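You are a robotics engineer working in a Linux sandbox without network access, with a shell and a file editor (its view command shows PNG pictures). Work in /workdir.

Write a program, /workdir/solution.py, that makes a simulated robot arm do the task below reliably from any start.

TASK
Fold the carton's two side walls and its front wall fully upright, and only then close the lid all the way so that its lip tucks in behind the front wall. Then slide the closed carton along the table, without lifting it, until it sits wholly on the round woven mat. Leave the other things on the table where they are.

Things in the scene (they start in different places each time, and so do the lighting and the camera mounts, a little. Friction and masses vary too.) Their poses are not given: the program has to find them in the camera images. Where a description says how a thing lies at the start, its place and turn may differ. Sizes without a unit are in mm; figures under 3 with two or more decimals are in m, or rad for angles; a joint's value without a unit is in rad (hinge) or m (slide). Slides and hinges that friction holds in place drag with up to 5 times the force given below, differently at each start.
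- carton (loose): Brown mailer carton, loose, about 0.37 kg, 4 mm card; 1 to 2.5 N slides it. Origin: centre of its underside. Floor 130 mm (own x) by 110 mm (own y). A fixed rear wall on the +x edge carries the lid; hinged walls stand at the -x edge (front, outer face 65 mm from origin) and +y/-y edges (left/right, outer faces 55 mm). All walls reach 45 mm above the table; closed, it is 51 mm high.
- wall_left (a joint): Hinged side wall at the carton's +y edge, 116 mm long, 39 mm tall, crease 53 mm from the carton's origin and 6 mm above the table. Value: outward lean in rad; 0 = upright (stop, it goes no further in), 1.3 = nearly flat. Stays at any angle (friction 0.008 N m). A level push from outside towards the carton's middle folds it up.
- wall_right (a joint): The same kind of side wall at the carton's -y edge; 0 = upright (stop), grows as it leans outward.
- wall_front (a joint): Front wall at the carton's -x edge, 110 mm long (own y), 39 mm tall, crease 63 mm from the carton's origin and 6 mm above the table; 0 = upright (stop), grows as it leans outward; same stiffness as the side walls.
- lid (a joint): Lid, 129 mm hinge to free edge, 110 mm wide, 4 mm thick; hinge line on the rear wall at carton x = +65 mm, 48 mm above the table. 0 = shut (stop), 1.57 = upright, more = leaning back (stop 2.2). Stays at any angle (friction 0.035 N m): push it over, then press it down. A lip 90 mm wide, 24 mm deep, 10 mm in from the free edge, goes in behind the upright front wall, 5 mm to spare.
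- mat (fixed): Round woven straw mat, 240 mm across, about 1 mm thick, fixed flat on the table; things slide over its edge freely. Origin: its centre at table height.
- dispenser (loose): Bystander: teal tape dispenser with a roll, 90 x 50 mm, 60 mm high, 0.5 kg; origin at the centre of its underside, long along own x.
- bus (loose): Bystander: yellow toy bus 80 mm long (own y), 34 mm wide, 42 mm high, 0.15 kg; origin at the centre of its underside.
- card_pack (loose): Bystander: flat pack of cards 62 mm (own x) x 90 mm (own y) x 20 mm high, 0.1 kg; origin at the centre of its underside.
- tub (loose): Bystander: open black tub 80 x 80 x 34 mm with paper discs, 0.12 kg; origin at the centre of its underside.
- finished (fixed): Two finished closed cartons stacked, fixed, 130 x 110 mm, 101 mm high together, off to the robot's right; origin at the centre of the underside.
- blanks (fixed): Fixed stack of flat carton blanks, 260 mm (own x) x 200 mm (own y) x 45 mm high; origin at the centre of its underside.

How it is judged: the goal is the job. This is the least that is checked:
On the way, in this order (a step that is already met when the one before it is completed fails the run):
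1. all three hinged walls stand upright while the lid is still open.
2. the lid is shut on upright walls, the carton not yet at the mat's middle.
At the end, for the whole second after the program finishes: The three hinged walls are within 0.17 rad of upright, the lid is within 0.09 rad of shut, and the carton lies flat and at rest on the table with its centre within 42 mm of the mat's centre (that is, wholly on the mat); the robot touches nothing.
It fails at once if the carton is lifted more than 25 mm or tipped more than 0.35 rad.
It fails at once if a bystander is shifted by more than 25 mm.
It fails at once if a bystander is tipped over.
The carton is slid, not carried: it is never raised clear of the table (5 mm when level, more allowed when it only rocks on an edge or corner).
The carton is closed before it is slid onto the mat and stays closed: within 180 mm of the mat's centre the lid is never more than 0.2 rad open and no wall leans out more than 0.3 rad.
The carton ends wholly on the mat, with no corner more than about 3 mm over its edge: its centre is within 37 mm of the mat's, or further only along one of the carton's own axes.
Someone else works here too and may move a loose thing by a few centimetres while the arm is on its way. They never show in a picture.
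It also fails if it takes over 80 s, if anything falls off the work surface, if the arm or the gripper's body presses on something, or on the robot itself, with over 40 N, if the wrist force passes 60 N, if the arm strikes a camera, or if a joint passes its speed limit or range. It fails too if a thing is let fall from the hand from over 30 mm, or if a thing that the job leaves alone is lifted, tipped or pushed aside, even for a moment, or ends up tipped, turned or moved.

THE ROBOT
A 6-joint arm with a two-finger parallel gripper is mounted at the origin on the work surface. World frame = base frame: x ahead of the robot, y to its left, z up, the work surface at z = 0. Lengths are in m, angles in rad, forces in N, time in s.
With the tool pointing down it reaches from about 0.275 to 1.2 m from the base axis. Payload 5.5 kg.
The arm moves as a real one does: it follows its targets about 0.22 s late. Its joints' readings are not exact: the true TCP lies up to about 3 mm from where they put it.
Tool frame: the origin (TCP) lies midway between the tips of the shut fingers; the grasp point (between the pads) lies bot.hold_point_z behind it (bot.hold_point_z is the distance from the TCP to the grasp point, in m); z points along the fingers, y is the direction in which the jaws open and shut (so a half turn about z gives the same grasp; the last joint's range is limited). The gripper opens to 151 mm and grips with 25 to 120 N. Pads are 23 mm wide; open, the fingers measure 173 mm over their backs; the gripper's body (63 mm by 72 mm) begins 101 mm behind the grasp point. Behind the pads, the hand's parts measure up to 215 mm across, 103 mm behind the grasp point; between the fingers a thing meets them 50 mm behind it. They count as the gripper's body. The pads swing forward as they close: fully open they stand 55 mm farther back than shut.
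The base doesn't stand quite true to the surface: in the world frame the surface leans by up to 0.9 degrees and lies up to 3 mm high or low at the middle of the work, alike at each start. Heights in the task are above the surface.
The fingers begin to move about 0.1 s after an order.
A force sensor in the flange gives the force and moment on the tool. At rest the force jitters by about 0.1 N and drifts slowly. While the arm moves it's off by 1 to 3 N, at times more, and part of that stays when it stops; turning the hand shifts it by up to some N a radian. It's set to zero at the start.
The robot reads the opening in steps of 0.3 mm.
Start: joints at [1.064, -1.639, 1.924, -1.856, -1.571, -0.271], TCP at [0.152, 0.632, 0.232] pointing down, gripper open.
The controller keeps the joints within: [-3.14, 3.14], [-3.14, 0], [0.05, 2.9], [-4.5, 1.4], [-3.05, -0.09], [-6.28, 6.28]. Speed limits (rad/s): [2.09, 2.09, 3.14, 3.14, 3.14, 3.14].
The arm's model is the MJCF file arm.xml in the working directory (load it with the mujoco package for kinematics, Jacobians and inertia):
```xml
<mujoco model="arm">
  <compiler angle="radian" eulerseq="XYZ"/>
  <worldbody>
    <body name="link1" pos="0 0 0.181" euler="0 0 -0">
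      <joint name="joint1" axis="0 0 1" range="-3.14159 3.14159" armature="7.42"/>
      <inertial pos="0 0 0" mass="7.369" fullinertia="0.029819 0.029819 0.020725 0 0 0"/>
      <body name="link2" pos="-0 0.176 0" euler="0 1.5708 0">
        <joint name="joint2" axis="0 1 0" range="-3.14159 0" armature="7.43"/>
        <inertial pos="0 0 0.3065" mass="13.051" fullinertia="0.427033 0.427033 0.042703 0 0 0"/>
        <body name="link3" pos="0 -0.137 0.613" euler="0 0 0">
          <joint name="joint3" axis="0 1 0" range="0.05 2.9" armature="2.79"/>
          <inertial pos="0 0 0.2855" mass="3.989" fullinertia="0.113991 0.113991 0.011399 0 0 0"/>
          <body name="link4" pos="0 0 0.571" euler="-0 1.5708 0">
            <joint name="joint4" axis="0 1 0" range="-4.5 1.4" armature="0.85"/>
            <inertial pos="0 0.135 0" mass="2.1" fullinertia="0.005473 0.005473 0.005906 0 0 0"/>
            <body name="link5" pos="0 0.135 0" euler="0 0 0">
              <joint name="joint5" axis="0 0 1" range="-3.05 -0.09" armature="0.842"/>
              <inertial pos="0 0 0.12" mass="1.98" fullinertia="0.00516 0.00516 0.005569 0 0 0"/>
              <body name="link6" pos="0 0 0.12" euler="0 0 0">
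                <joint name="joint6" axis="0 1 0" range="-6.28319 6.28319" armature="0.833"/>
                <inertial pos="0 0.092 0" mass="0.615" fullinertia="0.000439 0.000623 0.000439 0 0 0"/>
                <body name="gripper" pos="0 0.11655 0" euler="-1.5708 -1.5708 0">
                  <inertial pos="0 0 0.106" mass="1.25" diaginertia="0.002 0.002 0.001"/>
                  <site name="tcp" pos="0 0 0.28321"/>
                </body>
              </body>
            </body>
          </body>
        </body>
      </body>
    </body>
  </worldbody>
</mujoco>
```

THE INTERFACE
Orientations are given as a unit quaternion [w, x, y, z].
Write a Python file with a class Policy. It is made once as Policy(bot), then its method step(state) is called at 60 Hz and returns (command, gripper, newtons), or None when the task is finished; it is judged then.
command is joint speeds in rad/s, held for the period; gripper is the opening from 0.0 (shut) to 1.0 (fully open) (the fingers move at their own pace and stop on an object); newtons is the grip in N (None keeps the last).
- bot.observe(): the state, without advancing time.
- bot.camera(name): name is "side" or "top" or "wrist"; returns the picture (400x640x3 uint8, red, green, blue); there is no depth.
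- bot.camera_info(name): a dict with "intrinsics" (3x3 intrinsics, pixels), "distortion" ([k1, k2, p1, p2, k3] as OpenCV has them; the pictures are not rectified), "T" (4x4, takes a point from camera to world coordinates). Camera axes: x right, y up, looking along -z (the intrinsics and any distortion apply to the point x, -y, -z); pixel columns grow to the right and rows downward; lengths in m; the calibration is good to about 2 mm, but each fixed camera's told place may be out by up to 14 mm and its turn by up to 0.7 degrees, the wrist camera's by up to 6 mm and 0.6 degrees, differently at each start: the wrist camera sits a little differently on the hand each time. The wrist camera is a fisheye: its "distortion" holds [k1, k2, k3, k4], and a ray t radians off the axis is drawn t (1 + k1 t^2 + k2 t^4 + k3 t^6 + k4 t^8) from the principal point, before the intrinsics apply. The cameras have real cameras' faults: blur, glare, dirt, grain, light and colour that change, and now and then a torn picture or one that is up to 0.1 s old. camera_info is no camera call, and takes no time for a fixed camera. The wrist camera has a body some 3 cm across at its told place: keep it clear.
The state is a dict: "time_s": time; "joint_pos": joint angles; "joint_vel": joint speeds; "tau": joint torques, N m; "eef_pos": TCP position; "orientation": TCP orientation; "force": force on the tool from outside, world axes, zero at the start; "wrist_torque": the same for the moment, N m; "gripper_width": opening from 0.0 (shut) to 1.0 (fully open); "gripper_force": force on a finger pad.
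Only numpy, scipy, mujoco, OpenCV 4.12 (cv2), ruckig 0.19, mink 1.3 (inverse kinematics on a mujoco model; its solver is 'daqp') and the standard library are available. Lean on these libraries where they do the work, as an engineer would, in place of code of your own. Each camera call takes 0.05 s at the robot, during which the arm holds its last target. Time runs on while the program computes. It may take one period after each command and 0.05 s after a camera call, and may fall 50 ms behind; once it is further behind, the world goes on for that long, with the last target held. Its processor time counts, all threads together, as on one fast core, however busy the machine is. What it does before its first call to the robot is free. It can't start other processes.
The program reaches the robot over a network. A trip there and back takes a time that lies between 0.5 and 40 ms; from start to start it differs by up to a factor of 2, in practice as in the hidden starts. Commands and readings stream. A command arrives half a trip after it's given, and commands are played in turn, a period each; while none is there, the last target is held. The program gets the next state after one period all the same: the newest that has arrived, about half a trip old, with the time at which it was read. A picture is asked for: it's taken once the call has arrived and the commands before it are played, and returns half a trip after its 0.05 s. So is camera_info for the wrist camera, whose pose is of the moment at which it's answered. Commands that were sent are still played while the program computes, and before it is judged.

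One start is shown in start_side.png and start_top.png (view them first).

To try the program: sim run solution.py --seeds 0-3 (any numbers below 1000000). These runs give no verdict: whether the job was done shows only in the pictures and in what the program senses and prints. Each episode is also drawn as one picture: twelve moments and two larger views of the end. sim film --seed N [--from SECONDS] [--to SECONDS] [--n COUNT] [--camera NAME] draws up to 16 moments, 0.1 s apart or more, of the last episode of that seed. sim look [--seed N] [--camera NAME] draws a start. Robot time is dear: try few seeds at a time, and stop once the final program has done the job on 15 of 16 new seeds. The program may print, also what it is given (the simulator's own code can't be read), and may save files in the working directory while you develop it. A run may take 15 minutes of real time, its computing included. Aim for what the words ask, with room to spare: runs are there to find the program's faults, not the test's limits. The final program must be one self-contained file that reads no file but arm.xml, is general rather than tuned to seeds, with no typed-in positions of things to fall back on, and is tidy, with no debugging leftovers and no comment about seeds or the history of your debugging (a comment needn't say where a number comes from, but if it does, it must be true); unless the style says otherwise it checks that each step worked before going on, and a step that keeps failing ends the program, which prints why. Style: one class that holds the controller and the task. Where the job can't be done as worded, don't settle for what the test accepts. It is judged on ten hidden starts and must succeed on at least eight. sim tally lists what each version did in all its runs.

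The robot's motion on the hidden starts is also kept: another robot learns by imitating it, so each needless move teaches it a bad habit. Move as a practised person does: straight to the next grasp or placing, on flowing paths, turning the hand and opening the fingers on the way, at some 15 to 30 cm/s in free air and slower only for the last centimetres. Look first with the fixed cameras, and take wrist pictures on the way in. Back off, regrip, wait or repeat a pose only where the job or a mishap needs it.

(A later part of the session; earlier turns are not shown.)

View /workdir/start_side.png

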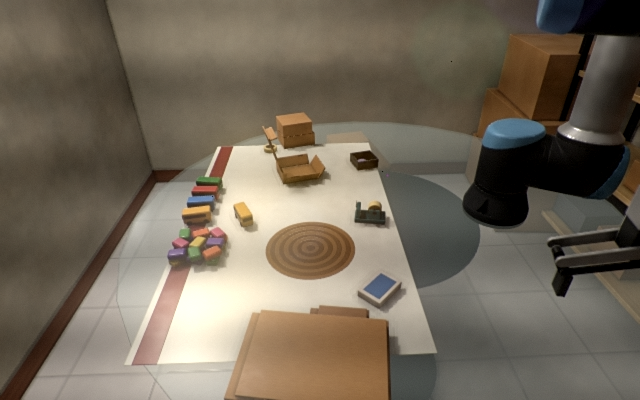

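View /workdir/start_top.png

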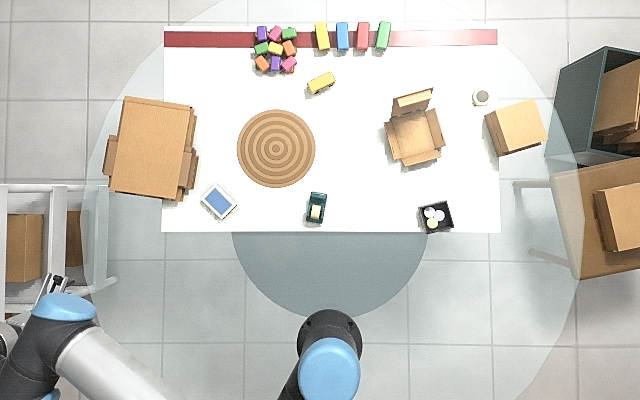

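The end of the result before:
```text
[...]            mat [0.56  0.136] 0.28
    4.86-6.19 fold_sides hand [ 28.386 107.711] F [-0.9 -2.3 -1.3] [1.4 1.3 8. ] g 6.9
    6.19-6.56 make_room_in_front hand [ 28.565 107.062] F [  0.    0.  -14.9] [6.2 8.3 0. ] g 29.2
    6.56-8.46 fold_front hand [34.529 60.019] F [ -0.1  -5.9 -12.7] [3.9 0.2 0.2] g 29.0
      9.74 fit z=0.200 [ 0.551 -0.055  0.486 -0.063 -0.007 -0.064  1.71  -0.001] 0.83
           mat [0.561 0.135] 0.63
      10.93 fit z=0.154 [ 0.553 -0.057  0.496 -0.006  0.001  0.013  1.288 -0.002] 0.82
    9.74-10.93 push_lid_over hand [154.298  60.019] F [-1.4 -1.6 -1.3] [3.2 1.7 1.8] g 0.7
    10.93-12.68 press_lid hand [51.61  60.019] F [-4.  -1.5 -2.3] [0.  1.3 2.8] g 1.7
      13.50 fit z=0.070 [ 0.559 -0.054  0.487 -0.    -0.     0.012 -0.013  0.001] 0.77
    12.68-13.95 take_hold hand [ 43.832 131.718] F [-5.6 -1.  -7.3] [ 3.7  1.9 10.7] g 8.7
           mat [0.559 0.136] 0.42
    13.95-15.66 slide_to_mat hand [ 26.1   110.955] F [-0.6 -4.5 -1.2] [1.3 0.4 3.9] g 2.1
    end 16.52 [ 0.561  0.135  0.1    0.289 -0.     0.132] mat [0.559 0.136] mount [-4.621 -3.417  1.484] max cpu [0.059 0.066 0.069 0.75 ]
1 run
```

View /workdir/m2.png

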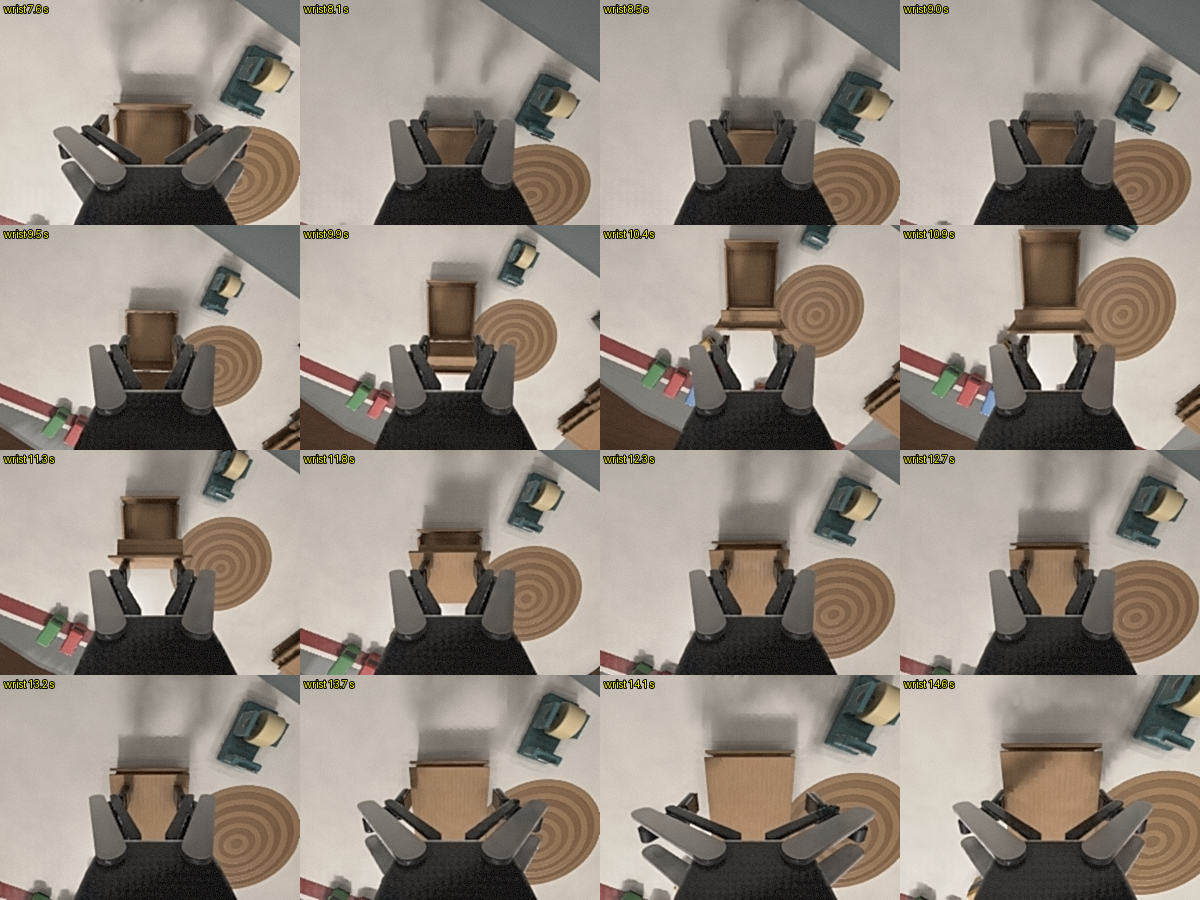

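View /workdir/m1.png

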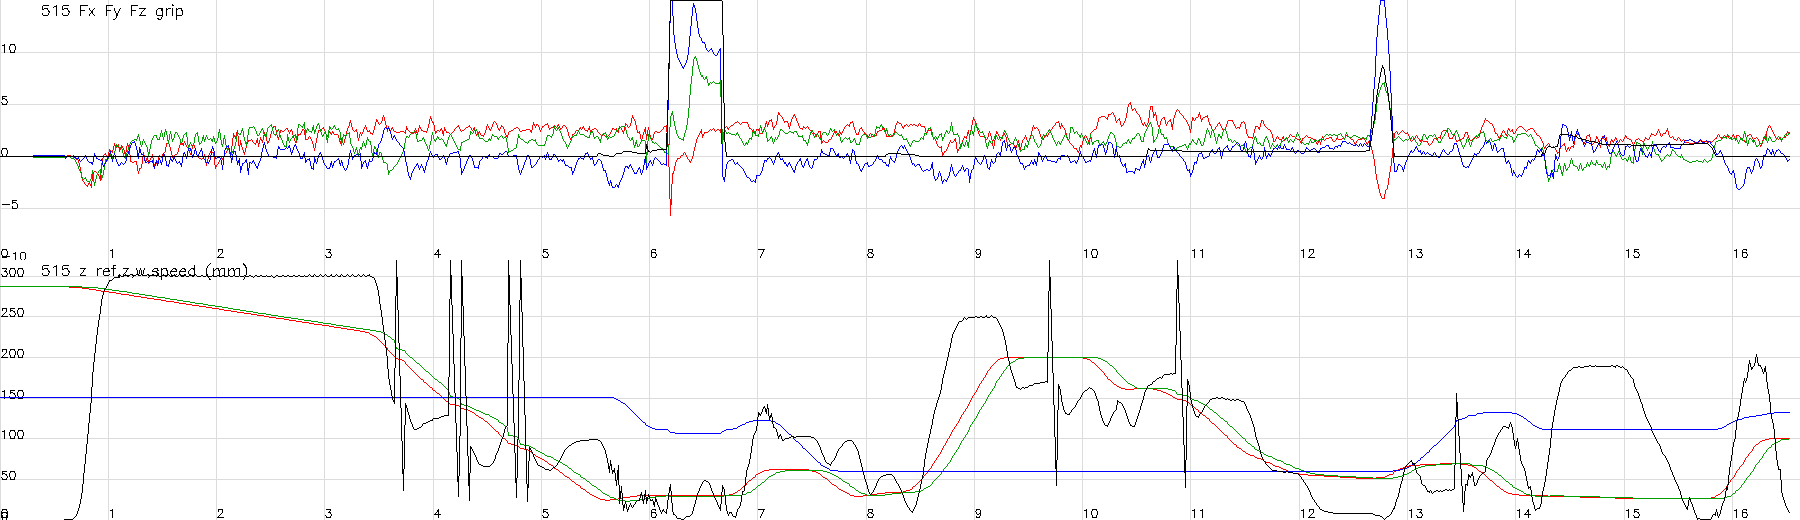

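```bash
cd /workdir && md5sum solution.py && wc -l solution.py && sim tally | tail -60; grep -nEi "seed|debug|open\(|pickle|imwrite|print\(" solution.py
```

```bash
cd /workdir && cat solution.py | sed -n 1,430p
```

```bash
cd /workdir && cat solution.py | sed -n 431,900p
```

```text
dc518bf75de8c1ff593794ca0d31a90b  solution.py
898 solution.py
versions 1-3: 23 runs
version 4, dev/probe1.py: 1 runs, on seeds 8; peak wrist force 3 N, highest fall 0 mm, largest shift of a thing to be left alone 0 mm
version 5, dev/logged.py: 6 runs, on seeds 8-9,13,15,21,28; peak wrist force 62 N, highest fall 0 mm, largest shift of a thing to be left alone 0 mm
version 6, dev/logged.py: 4 runs, on seeds 8,18,21,25; peak wrist force 21 N, highest fall 0 mm, largest shift of a thing to be left alone 0 mm
version 7, dev/logged.py: 4 runs, on seeds 11,20,23,26; peak wrist force 18 N, highest fall 0 mm, largest shift of a thing to be left alone 0 mm
version 8, dev/forced.py: 1 runs, on seeds 23; peak wrist force 16 N, highest fall 0 mm, largest shift of a thing to be left alone 0 mm
version 9, solution.py: 10 runs, on seeds 100-109; peak wrist force 19 N, highest fall 0 mm, largest shift of a thing to be left alone 66 mm
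version 10, dev/logged.py: 1 runs, on seeds 108; peak wrist force 15 N, highest fall 0 mm, largest shift of a thing to be left alone 67 mm
version 11, solution.py: 4 runs, on seeds 11,20,22,108; peak wrist force 21 N, highest fall 0 mm, largest shift of a thing to be left alone 0 mm
version 12, dev/logged.py: 2 runs, on seeds 15,20; peak wrist force 21 N, highest fall 0 mm, largest shift of a thing to be left alone 0 mm
version 13, solution.py: 8 runs, on seeds 200-207; peak wrist force 21 N, highest fall 0 mm, largest shift of a thing to be left alone 0 mm
version 14, dev/logged.py: 5 runs, on seeds 204,342,375,377,515; peak wrist force 16 N, highest fall 0 mm, largest shift of a thing to be left alone 0 mm
version 15, solution.py as it stands: 16 runs, on seeds 500-515; peak wrist force 19 N, highest fall 0 mm, largest shift of a thing to be left alone 0 mm
486:            print(f"Stopped: {reason}")
```

```text
"""Fold a mailer carton's walls, shut its lid and slide it onto the round mat.

A carton estimate is the vector (x, y, yaw, left, right, front, lid, z); z takes up height errors
of the camera. A hand pose is (x, y, z, yaw, roll, opening), where x, y, z is the point midway
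between the fingertips at that opening. At the carton's yaw the jaws work along the carton's y axis
and the wrist camera is on the side away from the lid.
"""
from collections import deque
from itertools import product
from types import SimpleNamespace

import cv2
import mink
import mujoco
import numpy as np
from scipy.ndimage import maximum_filter, percentile_filter
from scipy.optimize import least_squares
from scipy.spatial.transform import Rotation

cv2.setNumThreads(1)

# Robot
DT = 1 / 60
FULL_OPENING = 0.151
PAD_HALF_WIDTH = 0.0115
FINGER_THICKNESS = 0.011
FINGER_LINK = 0.080
GRIP_FORCE = 25.0
PAD_FRICTION = 0.6
ARM_LEAD = 0.09         # s; cancels part of the arm's lag, so that arm and fingers move in step
SMOOTHING_STEPS = 18    # length of the filter that rounds the path's corners
TURN_RATE, ROLL_RATE, OPENING_RATE = 1.2, 0.6, 0.13
PICTURE_TIME = 0.05
FINGER_SHIFTS = np.array(list(product(range(-20, 21), repeat=2)))   # pixels

# Carton and mat
X, Y, YAW, LEFT, RIGHT, FRONT, LID, Z = range(8)
HALF_LENGTH, HALF_WIDTH, CLOSED_HEIGHT = 0.065, 0.055, 0.051
SIDE_CREASE, FRONT_CREASE, CREASE_HEIGHT = 0.053, 0.063, 0.006
WALL_HEIGHT, HALF_CARD = 0.039, 0.002
HINGE_HEIGHT, LID_LENGTH = 0.048, 0.129
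MAT_RADIUS = 0.120
OPEN_LIDS = np.arange(1.5, 2.21, 0.05)      # lid angles to try before the lid is pushed
PUSHED_LIDS = np.arange(0.9, 2.11, 0.08)    # and while it is
# The plates as boxes about their hinges: floor, rear, left, right, front, lid, lip.
PLATES = np.array([[[-65, -55, 0], [65, 55, 5]], [[61, -55, 0], [65, 55, 45]],
                   [[-58, -2, 0], [58, 2, 39]], [[-58, -2, 0], [58, 2, 39]],
                   [[-2, -55, 0], [2, 55, 39]], [[-129, -55, -2], [0, 55, 2]],
                   [[-121, -45, -26], [-117, 45, -2]]]) / 1000
HINGES = np.array([[0, 0, 0], [0, 0, 0], [0, 53, 6], [0, -53, 6], [-63, 0, 6],
                   [65, 0, 48], [65, 0, 48]]) / 1000
BOX = np.array([[i & 1, i >> 1 & 1, i >> 2] for i in range(8)])
BOX_EDGES = np.array([(i, i | b) for i in range(8) for b in (1, 2, 4) if not i & b])
CORNERS = PLATES[:, None, 0] + BOX * (PLATES[:, 1] - PLATES[:, 0])[:, None]

# Task
GAP = 0.007             # room left between a finger and the wall it comes down beside
HOLD_HEIGHT = 0.030     # fingertip height when the pads lie on upright walls
PUSH_OPENING = 0.060    # two fingers this far apart push without turning the carton
LOOSE_OPENING = 0.111   # just clear of the upright side walls
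WIDE_OPENING = 0.132    # for coming down around the closed carton and leaving it
OVER_LID = 0.200        # fingertip height that clears the upright lid
LID_LEVER = (0.104, 0.115)  # hinge to fingertips with the lid shut, and upright
STIFF_LID = 0.42        # pad force above which pushing the lid may drag the carton along
UPRIGHT = 0.12          # largest lean in a picture that passes as upright
MAT_KEEP_OFF = 0.190    # the open carton is kept this far from the mat's centre
SLIDE_ROOM = 0.028      # wanted between the sliding carton and other things
LEAD_IN = 0.080         # first part of the slide, over which the jaws turn into the way
MIN_RIM = 0.12          # least share of the mat's rim from which to take its centre
ATTEMPTS = 3


# ---------------------------------------------------------------------------------------- geometry

def rot(axis, angle):
    return cv2.Rodrigues(np.eye(3)[axis] * angle)[0]


def turn(yaw):
    return rot(2, yaw)[:2, :2]


def wrap(angle):
    return (angle + np.pi) % (2 * np.pi) - np.pi


def retreat(opening):
    """How far the fingertips stand behind the TCP at this opening."""
    return FINGER_LINK - np.sqrt(FINGER_LINK ** 2 - (opening / 2 + 0.0005) ** 2)


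def wall_edge(crease, lean):
    """Distance from the carton's middle, and height, of a wall's outer top edge."""
    return (crease + WALL_HEIGHT * np.sin(lean) + HALF_CARD * np.cos(lean),
            CREASE_HEIGHT + WALL_HEIGHT * np.cos(lean) - HALF_CARD * np.sin(lean))


def carton_corners(c):
    lid = rot(1, c[LID])
    hinged = np.array([np.eye(3), np.eye(3), rot(0, -c[LEFT]), rot(0, c[RIGHT]),
                       rot(1, -c[FRONT]), lid, lid])
    local = CORNERS @ hinged.transpose(0, 2, 1) + HINGES[:, None]
    return local @ rot(2, c[YAW]).T + c[[X, Y, Z]]


def hand_parts(opening):
    """Point sets in the tool frame whose hulls cover the body, the links and the fingers."""
    inner, tip = opening / 2, -retreat(opening)

    def box(x, ys, zs):
        return np.array(list(product((-x, x), ys, zs)))

    parts = [box(0.026, (-0.04, 0.04), (-0.17, -0.14))]
    for s in (-1, 1):
        parts.append(box(0.012, (s * inner, s * (inner + 0.012)), (tip, tip - 0.06)))
        parts.append(np.vstack([box(0.015, (s * 0.006, s * 0.036), (-0.15, -0.133)),
                                box(0.017, (s * inner, s * (inner + 0.033)),
                                    (tip - 0.05, tip - 0.07))]))
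    return parts


def distances(points, centre, yaw, half):
    """Distances from a rectangle to the points; negative for those inside it."""
    out = np.abs((points - centre) @ turn(yaw)) - half
    return np.linalg.norm(np.maximum(out, 0), axis=1) + np.minimum(out.max(1), 0)


def clearance(points, centre, yaw, half):
    return distances(points, centre, yaw, half).min(initial=1.0)


def pad_slips(start, route):
    """How far, at each step of a route, a loosely held carton would slip along the pushing pad."""
    steps = np.diff(np.vstack([start, route[:, :2]]), axis=0)
    cos, sin = np.cos(route[:, 2]), np.sin(route[:, 2])
    along = steps[:, 0] * cos + steps[:, 1] * sin
    across = steps[:, 1] * cos - steps[:, 0] * sin
    return np.maximum(np.abs(along) - PAD_FRICTION * np.abs(across), 0)


# ------------------------------------------------------------------------------------------ vision

def make_lens(info, fisheye):
    """Maps that turn a camera's pictures into pinhole pictures."""
    K, D = np.array(info["intrinsics"], float), np.array(info["distortion"], float)
    pinhole = K.copy()
    if fisheye:
        pinhole[:2, 2] = 420, 240
        maps = cv2.fisheye.initUndistortRectifyMap(K, D[:4], np.eye(3), pinhole, (840, 480),
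                                                   cv2.CV_16SC2)
    else:
        maps = cv2.initUndistortRectifyMap(K, D, None, pinhole, (640, 400), cv2.CV_16SC2)
    valid = cv2.remap(np.ones((400, 640), np.uint8), *maps, cv2.INTER_NEAREST)
    return SimpleNamespace(K=pinhole, maps=maps, valid=cv2.erode(valid, np.ones((5, 5))))


def place_camera(lens, T):
    return SimpleNamespace(pos=T[:3, 3], M=lens.K @ np.diag([1, -1, -1]) @ T[:3, :3].T)


def project(view, points):
    p = (points - view.pos) @ view.M.T
    return p[..., :2] / p[..., 2:]


def on_plane(view, pixels, z=0.0):
    rays = np.insert(np.asarray(pixels, float), 2, 1, axis=-1) @ np.linalg.inv(view.M).T
    return (view.pos + rays * (z - view.pos[2]) / rays[..., 2:])[..., :2]


def in_work_area(xy):
    return (xy[..., 0] > 0.3) & (xy[..., 0] < 0.85) & (np.abs(xy[..., 1]) < 0.52)


def fill_hulls(pixel_sets, shape):
    mask = np.zeros(shape, np.uint8)
    for pixels in pixel_sets:
        cv2.fillConvexPoly(mask, cv2.convexHull(np.round(pixels * 16).astype(np.int32)), 1, shift=4)
    return mask


def grow(mask, radius):
    return cv2.dilate(mask, np.ones((2 * int(radius) + 1,) * 2, np.uint8))


def make_view(picture, lens, T, hidden=0):
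    """A rectified picture, balanced so that the table is white. `warm` is near zero on the table
    and about `card` on card and straw."""
    view = place_camera(lens, T)
    view.valid = lens.valid & (1 - hidden)
    rgb = cv2.remap(picture, *lens.maps, cv2.INTER_LINEAR, borderMode=cv2.BORDER_REPLICATE)
    rgb = cv2.GaussianBlur(rgb.astype(np.float32), (0, 0), 0.9)
    grid = np.mgrid[:rgb.shape[0]:8, :rgb.shape[1]:8][::-1].transpose(1, 2, 0)
    work = in_work_area(on_plane(view, grid)) & (view.valid[::8, ::8] > 0)
    table = rgb[::8, ::8][work]
    paleness = table.min(1)
    white = np.median(table[paleness >= np.percentile(paleness, 75)], axis=0)
    view.rgb = cv2.transform(rgb, np.diag(1 / np.maximum(white, 1)))
    red, _, blue = cv2.split(view.rgb)
    view.warm = (red - blue) / (red + blue + 0.04)
    warm = view.warm[::8, ::8][work]
    view.card = float(np.percentile(np.r_[warm[warm > 0.1], 0.2], 70))
    return view


def pixels_per_metre(view):
    return np.linalg.norm(np.cross(view.M[0], view.M[2])) / view.pos[2]


def unglare(view):
    """The view with `warm` stretched between its local low and high, for washed-out pictures."""
    height, width = view.warm.shape
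    step = 0.012 * pixels_per_metre(view)
    coarse = cv2.resize(view.warm * view.valid, None, fx=1 / step, fy=1 / step,
                        interpolation=cv2.INTER_AREA)
    low = np.clip(percentile_filter(coarse, 45, 25), -0.05, 0.03)
    high = cv2.blur(maximum_filter(cv2.medianBlur(coarse, 3), 5), (3, 3))
    low, high = (cv2.resize(a, (width, height)) for a in (low, high))
    warm = 0.25 * (view.warm - low) / np.maximum(high - low, 0.06)
    return SimpleNamespace(**{**vars(view), "warm": warm, "card": 0.25})


def brownness(view, warm):
    """From -1 on the table to +1 on card."""
    return np.clip(warm / (0.3 * view.card) - 1, -1, 1)


def finger_contour(side):
    """The silhouette of a fully open fingertip in the tool frame; point 1 is the pad's corner."""
    edge, tip = PAD_HALF_WIDTH, -retreat(FULL_OPENING)
    inner, outer = side * FULL_OPENING / 2, side * (FULL_OPENING / 2 + FINGER_THICKNESS)
    return np.array([[-0.008, inner, tip], [edge, inner, tip], [edge, outer, tip],
                     [edge, outer, tip - 0.02]])


def finger_votes(picture, lens, told_mount):
    """For each finger, how well each of FINGER_SHIFTS puts its contour on a dark-to-light edge."""
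    grey = cv2.cvtColor(cv2.remap(picture, *lens.maps, cv2.INTER_LINEAR), cv2.COLOR_RGB2GRAY)
    grey = cv2.log(cv2.GaussianBlur(grey.astype(np.float32), (0, 0), 1.0) + 25)
    gradient = cv2.merge([cv2.Sobel(grey, -1, 1, 0), cv2.Sobel(grey, -1, 0, 1)])
    votes = np.zeros((2, len(FINGER_SHIFTS)))
    for row, side in zip(votes, (-1, 1)):
        pixels = project(place_camera(lens, told_mount), finger_contour(side))
        for a, b in zip(pixels, pixels[1:]):
            normal = side * (b - a)[::-1] * [1, -1] / np.linalg.norm(b - a)
            at = np.round(np.linspace(a, b, 12)[1:-1]).astype(int)[:, None] + FINGER_SHIFTS
            row += np.sqrt(np.maximum(gradient[at[..., 1], at[..., 0]] @ normal, 0)).mean(0)
    return votes


def calibrate_mount(votes, lens, told_mount):
    """Shift the wrist camera's told mount until the fingertips fall where they are seen."""
    told = place_camera(lens, told_mount)
    tips = np.array([finger_contour(side)[1] for side in (-1, 1)])
    seen = project(told, tips) + FINGER_SHIFTS[votes.argmax(1)]

    def miss(shift):
        return np.r_[(project(told, tips - shift) - seen).ravel() / 1.5, shift / 0.004]

    shift = least_squares(miss, np.zeros(3), x_scale=0.004).x
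    mount = told_mount.copy()
    if np.linalg.norm(shift) < 0.012 and np.abs(miss(shift)).max() < 3:
        mount[:3, 3] += shift
    return mount


def outline(view, c):
    """Points on the carton's silhouette: weights on its corners, pixels and outward normals."""
    pixels = project(view, carton_corners(c))
    origin = pixels.min((0, 1)) - 8
    size = (2 * (pixels.max((0, 1)) - origin + 8)).astype(int)
    inside = fill_hulls(2 * (pixels - origin), size[::-1])

    ends = (8 * np.arange(len(PLATES))[:, None, None] + BOX_EDGES).reshape(-1, 2)
    lengths = np.linalg.norm(np.diff(CORNERS.reshape(-1, 3)[ends], axis=1)[:, 0], axis=1)
    counts = (lengths / 0.007).astype(int)
    a, b = np.repeat(ends, counts, axis=0).T
    share = np.concatenate([(np.arange(n) + 0.5) / n for n in counts if n])[:, None]
    pick = np.eye(8 * len(PLATES))
    weights = pick[a] * (1 - share) + pick[b] * share

    flat = pixels.reshape(-1, 2)
    points, along = weights @ flat, flat[b] - flat[a]
    length = np.linalg.norm(along, axis=1)
    normals = along[:, ::-1] * [1, -1] / (length[:, None] + 1e-9)
    normals *= np.sign(((points - pixels.mean(1)[a // 8]) * normals).sum(1, keepdims=True))
    keep = length > 2
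    for step in (0.8, 3):
        at = np.round(2 * (points + step * normals - origin)).astype(int)
        keep &= inside[at[:, 1], at[:, 0]] == 0
    return weights[keep], points[keep], normals[keep]


def find_edges(view, points, normals, reach):
    """Search along each normal for where brown ends. Returns the pixels, found and in view."""
    steps = np.arange(-reach - 2, reach + 3.0)
    samples = (points[:, None] + steps[:, None] * normals[:, None]).astype(np.float32)
    # A high ceiling tells card from tinted shadow; a low one places a blurred edge more truly.
    ceiling = view.card if reach > 5 else 0.6 * view.card
    warm = np.clip(cv2.remap(view.warm, samples, None, cv2.INTER_LINEAR), -0.02, ceiling)
    in_view = cv2.remap(view.valid, samples, None, cv2.INTER_NEAREST).all(1)
    drop = warm[:, :-2] - warm[:, 2:]
    best = 1 + np.argmax((drop * (1 - 0.4 * (steps[1:-1] / reach) ** 2))[:, 1:-1], axis=1)
    before, peak, after = (drop[np.arange(len(points)), best + k] for k in (-1, 0, 1))
    fine = 0.5 * (before - after) / np.minimum(before - 2 * peak + after, -1e-6)
    offsets = steps[best + 1] + np.clip(fine, -1, 1)
    return points + offsets[:, None] * normals, in_view & (peak > 0.025), in_view


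def fit_carton(view, prior, spread, reaches):
    """Fit the silhouette to the picture. Returns the carton and the share of outline it matches."""
    c = prior.copy()
    for reach in reaches:
        weights, points, normals = outline(view, c)
        edges, found, in_view = find_edges(view, points, normals, reach)
        if found.sum() < 15:
            return c, 0.0

        def miss(guess):
            pixels = weights[found] @ project(view, carton_corners(guess)).reshape(-1, 2)
            return ((pixels - edges[found]) * normals[found]).sum(1)

        now = miss(c)
        slope = np.array([miss(c + d) - now for d in 1e-4 * np.eye(len(c))]).T / 1e-4
        scale = max(reach / 4, 0.7)
        jacobian = np.vstack([slope / scale, np.diag(2 / spread)])
        residual = np.r_[now / scale, 2 * (c - prior) / spread]

        def loss(z, n=len(now)):
            rho = np.array([z, np.ones_like(z), np.zeros_like(z)])
            rho[0, :n], rho[1, :n] = np.log1p(z[:n]), 1 / (1 + z[:n])
            return rho

        c = c + least_squares(lambda d: residual + jacobian @ d, np.zeros(len(c)),
                              lambda d: jacobian.copy(), loss=loss, x_scale=spread, max_nfev=8).x
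    return c, (np.abs(miss(c)) < reaches[-1] / 2).sum() / in_view.sum()


def match_carton(view, c, reach):
    """Shift the silhouette by up to `reach` pixels to where it best covers a brown patch."""
    shrink = 3 if reach > 20 else 1
    pixels = project(view, carton_corners(c)) / shrink
    origin = np.floor(pixels.min((0, 1))) - 6
    size = (pixels.max((0, 1)) - origin + 7).astype(int)
    inside = fill_hulls(pixels - origin, size[::-1])
    template = 2.0 * inside - grow(inside, 4)
    margin = reach // shrink
    crop = np.c_[shrink * np.eye(2), shrink * (origin - margin)]
    warm, valid = (cv2.warpAffine(image, crop, size + 2 * margin,
                                  flags=cv2.INTER_NEAREST | cv2.WARP_INVERSE_MAP)
                   for image in (view.warm, view.valid))
    brown = brownness(view, warm) * valid
    scores = cv2.matchTemplate(brown, template.astype(np.float32), cv2.TM_CCORR)
    _, best, _, at = cv2.minMaxLoc(scores)
    middle = project(view, np.r_[c[:2], 0.04])
    moved = on_plane(view, middle + shrink * (np.array(at) - margin), 0.04)
    return np.r_[moved, c[2:]], best / np.abs(template).sum()


def scan_lid(view, c, lids):
    """The carton with that lid angle at which its silhouette covers most brown and least white."""
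    options = [np.r_[c[:LID], lid, c[Z]] for lid in lids]
    pixels = np.array([project(view, carton_corners(option)) for option in options])
    u, v = origin = np.maximum(pixels.min((0, 1, 2)), 0).astype(int)
    u_end, v_end = pixels.max((0, 1, 2)).astype(int) + 1
    crop = np.s_[v:v_end, u:u_end]
    brown = brownness(view, view.warm[crop]) * view.valid[crop]
    scores = [(brown * fill_hulls(p - origin, brown.shape)).sum() for p in pixels]
    return options[int(np.argmax(scores))]


def fit_mat(view, prior, reaches):
    """Fit the mat's rim. Returns its centre and the share of the rim that was seen."""
    angles = np.linspace(0, 2 * np.pi, 120, endpoint=False)
    rim = MAT_RADIUS * np.c_[np.cos(angles), np.sin(angles), 0 * angles]
    centre = prior
    for reach in reaches:
        points = project(view, rim + np.r_[centre, 0])
        out = project(view, 1.01 * rim + np.r_[centre, 0]) - points
        edges, found, _ = find_edges(view, points, out / np.linalg.norm(out, axis=1)[:, None], reach)
        if found.sum() < 10:
            return prior, 0.0
        seen = on_plane(view, edges[found])
        fit = least_squares(lambda p: np.linalg.norm(seen - p, axis=1) - MAT_RADIUS, centre,
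                            loss="cauchy", f_scale=0.003, max_nfev=10)
        centre = fit.x
    return centre, (np.abs(fit.fun) < 0.005).sum() / len(rim)


def find_carton_and_mat(top, side):
    """Search the fixed cameras' pictures. Returns how well the carton matches, it and the mat."""
    brown = cv2.morphologyEx((top.warm > 0.08).view(np.uint8), cv2.MORPH_CLOSE, np.ones((3, 3)))
    depth = cv2.GaussianBlur(cv2.distanceTransform(brown, cv2.DIST_L2, 5), (0, 0), 2)
    spots = on_plane(top, np.argwhere((depth == maximum_filter(depth, 21)) & (depth > 10))[:, ::-1])
    spots = spots[in_work_area(spots)]
    mat, rim_seen = max((fit_mat(top, s, (20, 10, 4)) for s in spots), key=lambda m: m[1],
                        default=(None, 0))
    if rim_seen < 0.5:
        return 0.0, None, None
    spread = np.array([0.03, 0.03, 0.4, 0.4, 0.4, 0.4, 0.4, 1e-4])
    fits = []
    for spot in spots[np.linalg.norm(spots - mat, axis=1) > MAT_RADIUS]:
        # The outline is nearly square, so each quarter turn gets a fit of its own. In doubt, the
        # front wall is taken to face the robot.
        for quarter in np.pi / 2 * np.arange(-1, 3):
            guesses = (np.r_[spot, quarter + yaw, 0.55, 0.55, 0.55, lid, 0]
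                       for yaw in np.linspace(-0.65, 0.65, 6) for lid in (1.65, 1.9))
            guess, _ = max((match_carton(top, g, 8) for g in guesses), key=lambda m: m[1])
            c, match = fit_carton(top, guess, spread, (6, 4, 3))
            fits.append((match + match_carton(side, c, 10)[1] + 0.3 * (np.cos(c[YAW]) > 0.6), c))
    if not fits:
        return 0.0, None, None
    best = max(fits, key=lambda f: f[0])[1]
    fits = [fit_carton(top, np.r_[best[:LID], lid, 0], spread, (6, 4, 3)) for lid in OPEN_LIDS[2::3]]
    carton, match = max(fits, key=lambda f: f[1] + match_carton(top, f[0], 1)[1]
                        + match_carton(side, f[0], 10)[1])
    return match, carton, mat


def find_clutter(view, carton, mat, close_up):
    """Table points taken up by anything dark or coloured other than the carton and the mat.
    A close-up needs stronger contrast to count, because the hand throws deep shadows."""
    shrink, tint, darkness = (3, 0.12, 0.2) if close_up else (1, 0.06, 0.45)
    rgb, warm, valid = (a[::shrink, ::shrink] for a in (view.rgb, view.warm, view.valid))
    per_metre = pixels_per_metre(view) / shrink
    image = np.clip(200 * rgb, 0, 255).astype(np.uint8)
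    bare = np.where(warm[..., None] > 0.06, np.uint8(200), image)
    table = cv2.medianBlur(bare, 2 * int(0.1 * per_metre) + 1)
    red, green, blue = cv2.split((image + np.float32(8)) / (table + np.float32(8)))
    coolness = (np.maximum(green, blue) - red) / (green + red)
```

```text
    brightness = np.maximum(np.maximum(red, green), blue)
    # Glare washes a dark thing out, so a faint tint counts if the patch is rather dark as well.
    cool = (coolness > tint) | ((coolness > 0.4 * tint) & (brightness < 1.4 * darkness))
    dark = brightness < darkness
    carton_mask = fill_hulls(project(view, carton_corners(carton)) / shrink, warm.shape)
    free = 1 - (grow(carton_mask, 0.01 * per_metre) | grow(1 - valid, 8))

    def patches(mask):
        return cv2.morphologyEx(mask & free, cv2.MORPH_OPEN, np.ones((3, 3)))

    # The card pack's white border does not show against the table, so its blue face is grown.
    pack = grow(patches(cool & (blue > 1.12 * green)), 0.01 * per_metre + 0.5)
    taken = patches(cool | dark | (warm > 0.5 * view.card)) | pack
    rims = taken - cv2.erode(taken, np.ones((3, 3)))
    points = on_plane(view, shrink * np.argwhere(rims)[:, ::-1], 0.015)
    points = points[np.linalg.norm(points - mat, axis=1) > MAT_RADIUS + 0.02]
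    return 0.004 * np.unique(np.round(points / 0.004), axis=0)


# ------------------------------------------------------------------------------------------ policy

class Policy:
    """The task is a generator that moves an aim pose; step() makes the arm follow it smoothly."""

    def __init__(self, bot):
        self.bot = bot
        model = mujoco.MjModel.from_xml_path("arm.xml")
        self.target = mink.Configuration(model)
        self.measured = mink.Configuration(model)
        self.ik_task = mink.FrameTask("tcp", "site", position_cost=1.0, orientation_cost=1.0)
        speeds = {f"joint{i + 1}": 0.85 * v for i, v in enumerate([2.09] * 2 + [3.14] * 4)}
        self.ik_limits = [mink.ConfigurationLimit(model), mink.VelocityLimit(model, speeds)]
        self.window = np.hanning(SMOOTHING_STEPS + 2)[1:-1]
        self.window /= self.window.sum()
        self.script = self.task()
        self.state = self.aim = self.smooth = self.trail = None
        self.squeeze = 0.0      # how far the fingers are ordered past the aimed opening
        self.lens = self.told_mount = self.votes = self.mount = None
        self.carton = self.mat = None
        self.rim_seen = MIN_RIM
        self.top_clutter = None  # relative to the mat, which takes out the top camera's offset
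        self.wrist_clutter = np.empty((0, 2))

    # ---- controller

    def step(self, state):
        self.state = state
        if self.aim is None:
            self.target.update(np.array(state["joint_pos"]))
            self.halt(self.hand())
        try:
            next(self.script)
        except StopIteration:
            return None
        except RuntimeError as reason:
            print(f"Stopped: {reason}")
            return None
        self.trail.append(self.aim)
        smooth = self.window @ np.array(self.trail)
        pose = smooth + (smooth - self.smooth) * ARM_LEAD / DT
        self.smooth = smooth
        R = rot(2, pose[3]) @ rot(0, pose[4]) @ np.diag([-1.0, 1.0, -1.0])
        tcp = pose[:3] + R[:, 2] * retreat(min(pose[5], FULL_OPENING))
        self.ik_task.set_target(mink.SE3.from_rotation_and_translation(mink.SO3.from_matrix(R), tcp))
        speeds = mink.solve_ik(self.target, [self.ik_task], DT, "daqp", 1e-6, limits=self.ik_limits)
        self.target.integrate_inplace(speeds, DT)
        return speeds, min((smooth[5] - self.squeeze) / FULL_OPENING, 1.0), GRIP_FORCE

    def hand(self):
        """The measured hand pose."""
        R = Rotation.from_quat(self.state["orientation"], scalar_first=True).as_matrix()
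        opening = self.state["gripper_width"] * FULL_OPENING
        return np.r_[self.state["eef_pos"] - R[:, 2] * retreat(opening),
                     np.arctan2(-R[1, 0], -R[0, 0]), np.arcsin(R[2, 1]), opening]

    def pad_force(self):
        return self.state["gripper_force"]

    def halt(self, pose):
        """Drop the motion that is still in the filter and stay at this pose."""
        self.aim = self.smooth = pose
        self.trail = deque([pose] * SMOOTHING_STEPS, SMOOTHING_STEPS)

    def move(self, goal, speed, until=None):
        """Run the aim straight to the goal; returns True if `until` ended the move early."""
        change = goal - self.aim
        change[3] = wrap(change[3])
        seconds = max(np.linalg.norm(change[:3]) / speed,
                      *np.abs(change[3:]) / [TURN_RATE, ROLL_RATE, OPENING_RATE])
        steps = max(1, round(seconds / DT))
        for _ in range(steps):
            self.aim = self.aim + change / steps
            yield
            if until and until():
                return True
        return False

    def wait(self, seconds, until=None):
        for _ in range(round(seconds / DT)):
            yield
            if until and until():
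                return True
        return False

    def at(self, x, y, z, opening, roll=0.0):
        """A hand pose given in the carton's frame."""
        c = self.carton
        return np.r_[c[:2] + turn(c[YAW]) @ [x, y], z, c[YAW], roll, opening]

    # ---- sensing

    def tool_pose(self, joints):
        self.measured.update(np.array(joints))
        return self.measured.get_transform_frame_to_world("tcp", "site").as_matrix()

    def survey(self):
        """Find everything with the fixed cameras and take a first picture of the fingertips."""
        info = self.bot.camera_info("wrist")
        self.lens = make_lens(info, fisheye=True)
        self.told_mount = np.linalg.inv(self.tool_pose(self.state["joint_pos"])) @ info["T"]
        self.votes = finger_votes(self.bot.camera("wrist"), self.lens, self.told_mount)
        finds = []
        for attempt in range(2 * ATTEMPTS):
            top, side = self.fixed_view("top"), self.fixed_view("side")
            finds.append(find_carton_and_mat(unglare(top) if attempt % 2 else top, side))
            match, carton, mat = max(finds, key=lambda find: find[0])
            # A poor match will do once both kinds of search are tried: the wrist camera checks it.
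            if match > (0.45 if attempt else 0.8):
                self.carton, self.mat = carton, mat
                self.top_clutter = find_clutter(top, carton, mat, close_up=False) - mat
                return
        raise RuntimeError("the carton and the mat were not found in the fixed cameras' pictures")

    def fixed_view(self, name):
        info = self.bot.camera_info(name)
        return make_view(self.bot.camera(name), make_lens(info, fisheye=False), np.array(info["T"]))

    def wrist_view(self):
        before = self.state
        picture = self.bot.camera("wrist")
        after = self.state = self.bot.observe()
        times = before["time_s"], after["time_s"]
        share = np.interp(times[1] - PICTURE_TIME, times, [0, 1])
        joints = (1 - share) * np.array(before["joint_pos"]) + share * np.array(after["joint_pos"])
        if self.mount is None:
            # Seen before a second background, the fingertips stand out from whatever lies behind.
            votes = self.votes + finger_votes(picture, self.lens, self.told_mount)
            self.mount = calibrate_mount(votes, self.lens, self.told_mount)
        on_hand = place_camera(self.lens, self.mount)
        parts = hand_parts(before["gripper_width"] * FULL_OPENING)
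        hidden = grow(fill_hulls([project(on_hand, p) for p in parts], self.lens.valid.shape), 6)
        return make_view(picture, self.lens, self.tool_pose(joints) @ self.mount, hidden)

    def look(self, wall_spread=0.15, lids=None):
        """Update the carton from a wrist picture; returns the view, or None if none would fit."""
        spread = np.array([0.03, 0.03, 0.3, *[wall_spread] * 3, 0.05, 0.012])
        for attempt in range(ATTEMPTS):
            plain = self.wrist_view()
            view = unglare(plain) if attempt % 2 else plain
            tries = [match_carton(view, np.r_[self.carton[:LID], lid, 0], 75)
                     for lid in (self.carton[[LID]] if lids is None else lids[1::4])]
            guess, _ = max(tries, key=lambda m: m[1])
            if lids is not None:
                guess = scan_lid(view, guess, lids)
            carton, match = fit_carton(view, guess, spread, (16, 10, 5, 5))
            if match > 0.6:
                carton[LEFT:Z] = np.maximum(carton[LEFT:Z], 0)
                self.carton = carton
                return plain
            yield from self.wait(0.05)
        return None

    def look_for_mat(self, view):
        """Take the mat's centre from this view if it shows more of the rim than any before."""
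        centre, rim_seen = fit_mat(view, self.mat, (40, 15, 5))
        better = rim_seen > self.rim_seen and np.linalg.norm(centre - self.mat) < 0.045
        if better:
            self.mat, self.rim_seen = centre, rim_seen
        return better

    def clutter_near(self, point, radius):
        points = np.vstack([self.top_clutter + self.mat, self.wrist_clutter])
        return points[np.linalg.norm(points - point, axis=1) < radius]

    # ---- task

    def task(self):
        self.survey()
        yield from self.move(self.at(-0.04, 0, 0.23, FULL_OPENING), 0.3)
        yield from self.fold_walls()
        yield from self.push_lid_over()
        yield from self.press_lid()
        yield from self.take_hold()
        try:
            yield from self.slide_to_mat()
        except RuntimeError:
            yield from self.let_go()
            raise
        yield from self.let_go()

    def fold_walls(self):
        """Ends above the lid, from where a picture shows whether all three walls stand."""
        for _ in range(ATTEMPTS):
            yield from self.come_down()
            yield from self.fold_sides()
            yield from self.make_room_in_front()
            yield from self.fold_front()
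            yield from self.move(self.at(-0.02, 0, OVER_LID, PUSH_OPENING), 0.25)
            yield from self.move(self.at(0.085, 0, OVER_LID, PUSH_OPENING), 0.17)
            lid = self.carton[LID]
            view = yield from self.look(lids=OPEN_LIDS)
            # Where the cameras differ, coming down further back is the safe choice.
            self.carton[LID] = max(self.carton[LID], lid)
            if view and self.carton[LEFT:LID].max() < UPRIGHT:
                self.look_for_mat(view)
                return
            yield from self.move(self.at(-0.04, 0, 0.23, FULL_OPENING), 0.2)
        raise RuntimeError("the walls would not stand upright")

    def side_path(self):
        """Hand poses that bring one finger down beside each side wall. If the open hand cannot span
        both, it rolls: one finger lands beside the wall on the mat's side and sweeps it in, until
        the other, still above the opposite wall, can come down too."""
        c = self.carton
        s = np.sign((self.mat - c[:2]) @ turn(c[YAW])[:, 1])
        reach, height = wall_edge(SIDE_CREASE, c[[LEFT, RIGHT] if s > 0 else [RIGHT, LEFT]])
        low = np.maximum(height - 0.016, 0.008)
        high, swept = CREASE_HEIGHT + WALL_HEIGHT + GAP, HOLD_HEIGHT + 0.003
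        aside = reach + GAP - FULL_OPENING / 2
        clutter = self.clutter_near(c[:2], 0.2)

        def room(x):
            half = [PAD_HALF_WIDTH, reach.max() + GAP + FINGER_THICKNESS + 0.004]
            return min(clearance(clutter, self.at(x, 0, 0, 0)[:2], c[YAW], half), 0.01)

        x = max((-0.02, -0.012, -0.03, -0.04), key=room)

        def pose(y, first_height, second_height):
            roll = np.arcsin((first_height - second_height) / FULL_OPENING)
            return self.at(x, s * y, (first_height + second_height) / 2, FULL_OPENING, s * roll)

        if aside.sum() <= 0:
            path = [pose((aside[0] - aside[1]) / 2, low.min(), low.min())]
        else:
            path = [pose(aside[0] + 0.002, low[0], high), pose(-aside[1], swept, high),
                    pose(-aside[1], swept, low[1])]
        return path + [self.at(x, 0, HOLD_HEIGHT, LOOSE_OPENING)]

    def come_down(self):
        """Descend towards the side walls, following the carton until it is seen to lie still."""
        hover = self.aim.copy()
        hover[2] = 0.18
        yield from self.move(hover, 0.15)
        for i, height in enumerate([0.128, 0.078] + [0.078] * 2 * ATTEMPTS):
            last = self.carton
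            view = yield from self.look()
            if view:
                self.look_for_mat(view)
                if i < 2:
                    seen = find_clutter(view, self.carton, self.mat, close_up=True)
                    self.wrist_clutter = np.vstack([self.wrist_clutter, seen])
                change = np.abs(self.carton - last)
                if i >= 2 and change[:2].max() < 0.004 and change[YAW] < 0.03:
                    return
                goal = self.side_path()[0]
                goal[2] = height
                yield from self.move(goal, 0.13)
            if i >= 2 or not view:
                yield from self.wait(0.15)
        raise RuntimeError("the wrist camera did not get a steady sight of the carton")

    def fold_sides(self):
        """Get the fingers around the side walls and squeeze them upright."""
        landing, *rest = self.side_path()
        yield from self.move(landing, 0.1)
        yield from self.wait(0.05)
        for pose in rest:
            yield from self.move(pose, 0.055)
        yield from self.wait(0.3)
        yield from self.grip()
        self.carton[[LEFT, RIGHT]] = 0

    def grip(self):
        self.squeeze = 0.007
        held = yield from self.wait(1.0, until=lambda: self.pad_force() > 0.6 * GRIP_FORCE)
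        if not held or abs(self.hand()[5] - 2 * HALF_WIDTH) > 0.006:
            raise RuntimeError("the fingers did not close on the carton's upright side walls")

    def drag(self, shift):
        """Slide the gripped carton a short way."""
        self.carton[:2] += shift
        yield from self.move(self.aim + np.r_[shift, 0, 0, 0, 0], 0.08)
        yield from self.wait(0.25)

    def make_room_in_front(self):
        """If something stands where the fingers must land, slide the held carton away from it."""
        c = self.carton
        clutter = self.clutter_near(c[:2], 0.25)
        landing = [-wall_edge(FRONT_CREASE, c[FRONT])[0] - GAP - PAD_HALF_WIDTH, 0]
        fingers = [PAD_HALF_WIDTH, PUSH_OPENING / 2 + FINGER_THICKNESS]

        def cost(shift):
            centre = c[:2] + shift
            room = min(clearance(clutter, centre + turn(c[YAW]) @ landing, c[YAW], fingers),
                       clearance(clutter, centre, c[YAW], [HALF_LENGTH, HALF_WIDTH + 0.02]))
            too_near = max(MAT_KEEP_OFF - np.linalg.norm(centre - self.mat), 0)
            return np.linalg.norm(shift) + 10 * max(0.01 - room, 0) + 100 * too_near

        shift = min((turn(c[YAW]) @ [dx, dy] for dx in np.linspace(0, 0.04, 5)
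                     for dy in np.linspace(-0.03, 0.03, 7)), key=cost)
        if np.linalg.norm(shift) > 0.005:
            yield from self.drag(shift)

    def fold_front(self):
        """Hop over the front wall and push it up until the carton itself gives way a little."""
        reach, height = wall_edge(FRONT_CREASE, self.carton[FRONT])
        outside = -reach - GAP - PAD_HALF_WIDTH
        upright = -HALF_LENGTH - PAD_HALF_WIDTH
        overshoot = 0.004
        self.squeeze = 0.0
        yield from self.move(self.aim + [0, 0, 0, 0, 0, 0.012], 0.1)
        yield from self.move(self.at(-0.04, 0, 0.062, self.aim[5]), 0.15)
        yield from self.move(self.at(outside, 0, 0.062, PUSH_OPENING), 0.15)
        yield from self.move(self.at(outside, 0, max(height - 0.016, 0.008), PUSH_OPENING), 0.1)
        yield from self.wait(0.05)
        yield from self.move(self.at(upright + overshoot, 0, HOLD_HEIGHT + 0.004, PUSH_OPENING),
                             0.06)
        yield from self.wait(0.2)
        self.carton[:2] = self.at(overshoot, 0, 0, 0)[:2]
        self.carton[FRONT] = 0
        yield from self.move(self.at(upright - 0.008, 0, 0.06, PUSH_OPENING), 0.15)

    def on_lid(self, angle):
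        """The hand pose whose leading fingertip edges touch the lid's back at this angle. They
        creep towards the hinge as the lid shuts, so that their friction holds the carton down."""
        lever = np.interp(angle, [0, np.pi / 2], LID_LEVER)
        x = HALF_LENGTH - lever * np.cos(angle) + HALF_CARD * np.sin(angle)
        z = HINGE_HEIGHT + lever * np.sin(angle) + HALF_CARD * np.cos(angle)
        return self.at(x + PAD_HALF_WIDTH, 0, z, PUSH_OPENING)

    def behind_lid(self):
        lean = max(self.carton[LID], np.pi / 2)
        x = HALF_LENGTH - LID_LENGTH * np.cos(lean) + PAD_HALF_WIDTH + 0.02
        return self.at(x, 0, HINGE_HEIGHT + LID_LENGTH * np.sin(lean) - 0.015, PUSH_OPENING)

    def push_lid_over(self):
        """Come down behind the lid and carry it past upright. A stiff lid can drag the carton along
        instead of turning; then push afresh from where the carton has got to."""
        above = self.behind_lid()
        above[2] = OVER_LID
        yield from self.move(above, 0.17)
        for _ in range(ATTEMPTS + 1):
            yield from self.move(self.behind_lid(), 0.15)
            for angle in np.linspace(np.pi / 2, 0.9, 6):
                yield from self.move(self.on_lid(angle), 0.18)
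            if self.pad_force() < STIFF_LID:
                return
            before = self.carton
            yield from self.look(wall_spread=0.03, lids=PUSHED_LIDS)
            if np.linalg.norm(self.carton[:2] - before[:2]) < 0.022:
                self.carton = before
                return
            self.halt(self.hand())
            yield from self.wait(0.3)
            if not (yield from self.look(wall_spread=0.03, lids=PUSHED_LIDS)):
                raise RuntimeError("the carton slid under the lid's push and was lost from sight")
            ahead = self.at(-0.02, 0, 0, 0)[:2]
            if clearance(self.clutter_near(ahead, 0.15), ahead, self.carton[YAW],
                         [HALF_LENGTH, HALF_WIDTH]) < 0:
                raise RuntimeError("pushing the stiff lid would drag the carton into something")
        raise RuntimeError("the carton slides instead of its lid turning")

    def press_lid(self):
        """Follow the lid down its arc, then creep until the pads feel it stop."""
        for angle in np.linspace(0.8, 0.06, 9):
            if (yield from self.move(self.on_lid(angle), 0.16 if angle > 0.25 else 0.06,
                                     until=lambda: self.pad_force() > 8)):
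                self.halt(self.hand())
                raise RuntimeError("the lid met something before it was shut")

        def home():
            return self.pad_force() > (2 if self.hand()[2] < CLOSED_HEIGHT + 0.005 else 8)

        pressed = yield from self.move(self.on_lid(-0.08), 0.008, until=home)
        height = self.hand()[2]
        self.halt(np.r_[self.aim[:2], height, self.aim[3:]])
        if not pressed or abs(height - CLOSED_HEIGHT) > 0.006:
            raise RuntimeError("the lid did not go home")
        self.carton[LID] = 0

    def take_hold(self):
        """Lift off the lid and close the fingers loosely around the side walls. Held so, the carton
        is pushed along by one pad and cannot be carried."""
        yield from self.move(self.aim + [0, 0, 0.015, 0, 0, 0.01], 0.1)
        yield from self.move(self.at(-0.01, 0, 0.07, WIDE_OPENING), 0.1)
        yield from self.move(self.at(0, 0, 0.066, WIDE_OPENING), 0.08)
        yield from self.look(wall_spread=0.03)
        yield from self.move(self.at(0, 0, HOLD_HEIGHT + 0.002, WIDE_OPENING), 0.12)
        yield from self.move(self.at(0, 0, HOLD_HEIGHT, LOOSE_OPENING), 0.1)

    def plan_slide(self):
        """A route of poses (x, y, yaw) to the mat that keeps clear of the clutter, with the jaws
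        turning into the direction of travel, and whether its lead-in needs a firm grip."""
        start, yaw = self.carton[:2], self.carton[YAW]
        way = self.mat - start
        length = np.linalg.norm(way)
        heading = np.arctan2(way[1], way[0])
        skew = wrap(2 * (heading - np.pi / 2 - yaw)) / 2
        half = np.array([HALF_LENGTH, HALF_WIDTH + FINGER_THICKNESS])
        clutter = self.clutter_near(start + way / 2, length / 2 + 0.17)
        # Nothing can be where the carton and the fingers already are.
        clutter = clutter[distances(clutter, start, yaw, half) > 0.003]
        share = np.linspace(0, 1, 21)[1:]
        lead_in = np.minimum(share * length / LEAD_IN, 1)
        options = []
        bows = [(0, 1), *product((-0.06, -0.04, -0.02, 0.02, 0.04, 0.06), (0.55, 0.9))]
        for (bow, early), slack in product(bows, (0.3, 0.0)):
            aside = bow * np.sin(np.pi * share ** early)
            route = np.c_[start + np.c_[share * length, aside] @ turn(heading).T,
                          yaw + lead_in * (skew - np.clip(skew, -slack, slack))]
            slips = pad_slips(start, route)
            firm = slips[lead_in < 1].sum() > 0.003
            slip = np.cumsum(slips * (lead_in == 1) if firm else slips)
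            room = np.array([clearance(clutter, p[:2], p[2], half) for p in route])
            tight = np.maximum(SLIDE_ROOM + slip - room, 0)
            cost = (1000 * (tight ** 2).sum() + 10 * tight.max() + 5 * slip[-1] + 0.03 * firm
                    + abs(bow) - 0.02 * slack)
            options.append((cost, room.min(), route, firm))
        _, room, route, firm = min(options, key=lambda option: option[0])
        if room < 0:
            raise RuntimeError("there is no clear way to the mat")
        return route, firm

    def slide_to_mat(self):
        """Slide, then check with the wrist camera that the carton stands on the mat's middle."""
        route, firm = self.plan_slide()
        yield from self.wait(0.3 if firm else 0.1)
        if firm:
            yield from self.grip()
        felt = []
        for pose in route:
            if np.linalg.norm(self.hand()[:2] - self.carton[:2]) > 0.8 * LEAD_IN:
                self.squeeze = 0.0
            # Sinking a little keeps the loose pad's friction from raising the carton's edge.
            z = self.aim[2] - (0 if self.squeeze else 0.0002)
            speed = min(0.06 + 3 * np.linalg.norm(pose[:2] - self.mat), 0.18)
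            yield from self.move(np.r_[pose[:2], z, pose[2], 0, LOOSE_OPENING], speed)
            felt.append(self.pad_force())
        self.carton[:3] = route[-1]
        yield from self.wait(0.35)
        if max(felt[-6:]) < 0.1:
            raise RuntimeError("the carton is no longer between the fingers")
        for _ in range(ATTEMPTS):
            self.rim_seen = MIN_RIM
            if self.look_for_mat(self.wrist_view()):
                short = self.mat - self.carton[:2]
                if np.linalg.norm(short) < 0.015:
                    return
                yield from self.grip()
                yield from self.drag(short)
            yield from self.wait(0.1)
        raise RuntimeError("the carton was not seen to reach the middle of the mat")

    def let_go(self):
        self.squeeze = 0.0
        yield from self.move(self.at(0, 0, self.aim[2] + 0.002, LOOSE_OPENING + 0.012), 0.1)
        yield from self.move(self.at(0, 0, 0.1, WIDE_OPENING), 0.2)
        yield from self.wait(0.4)
```

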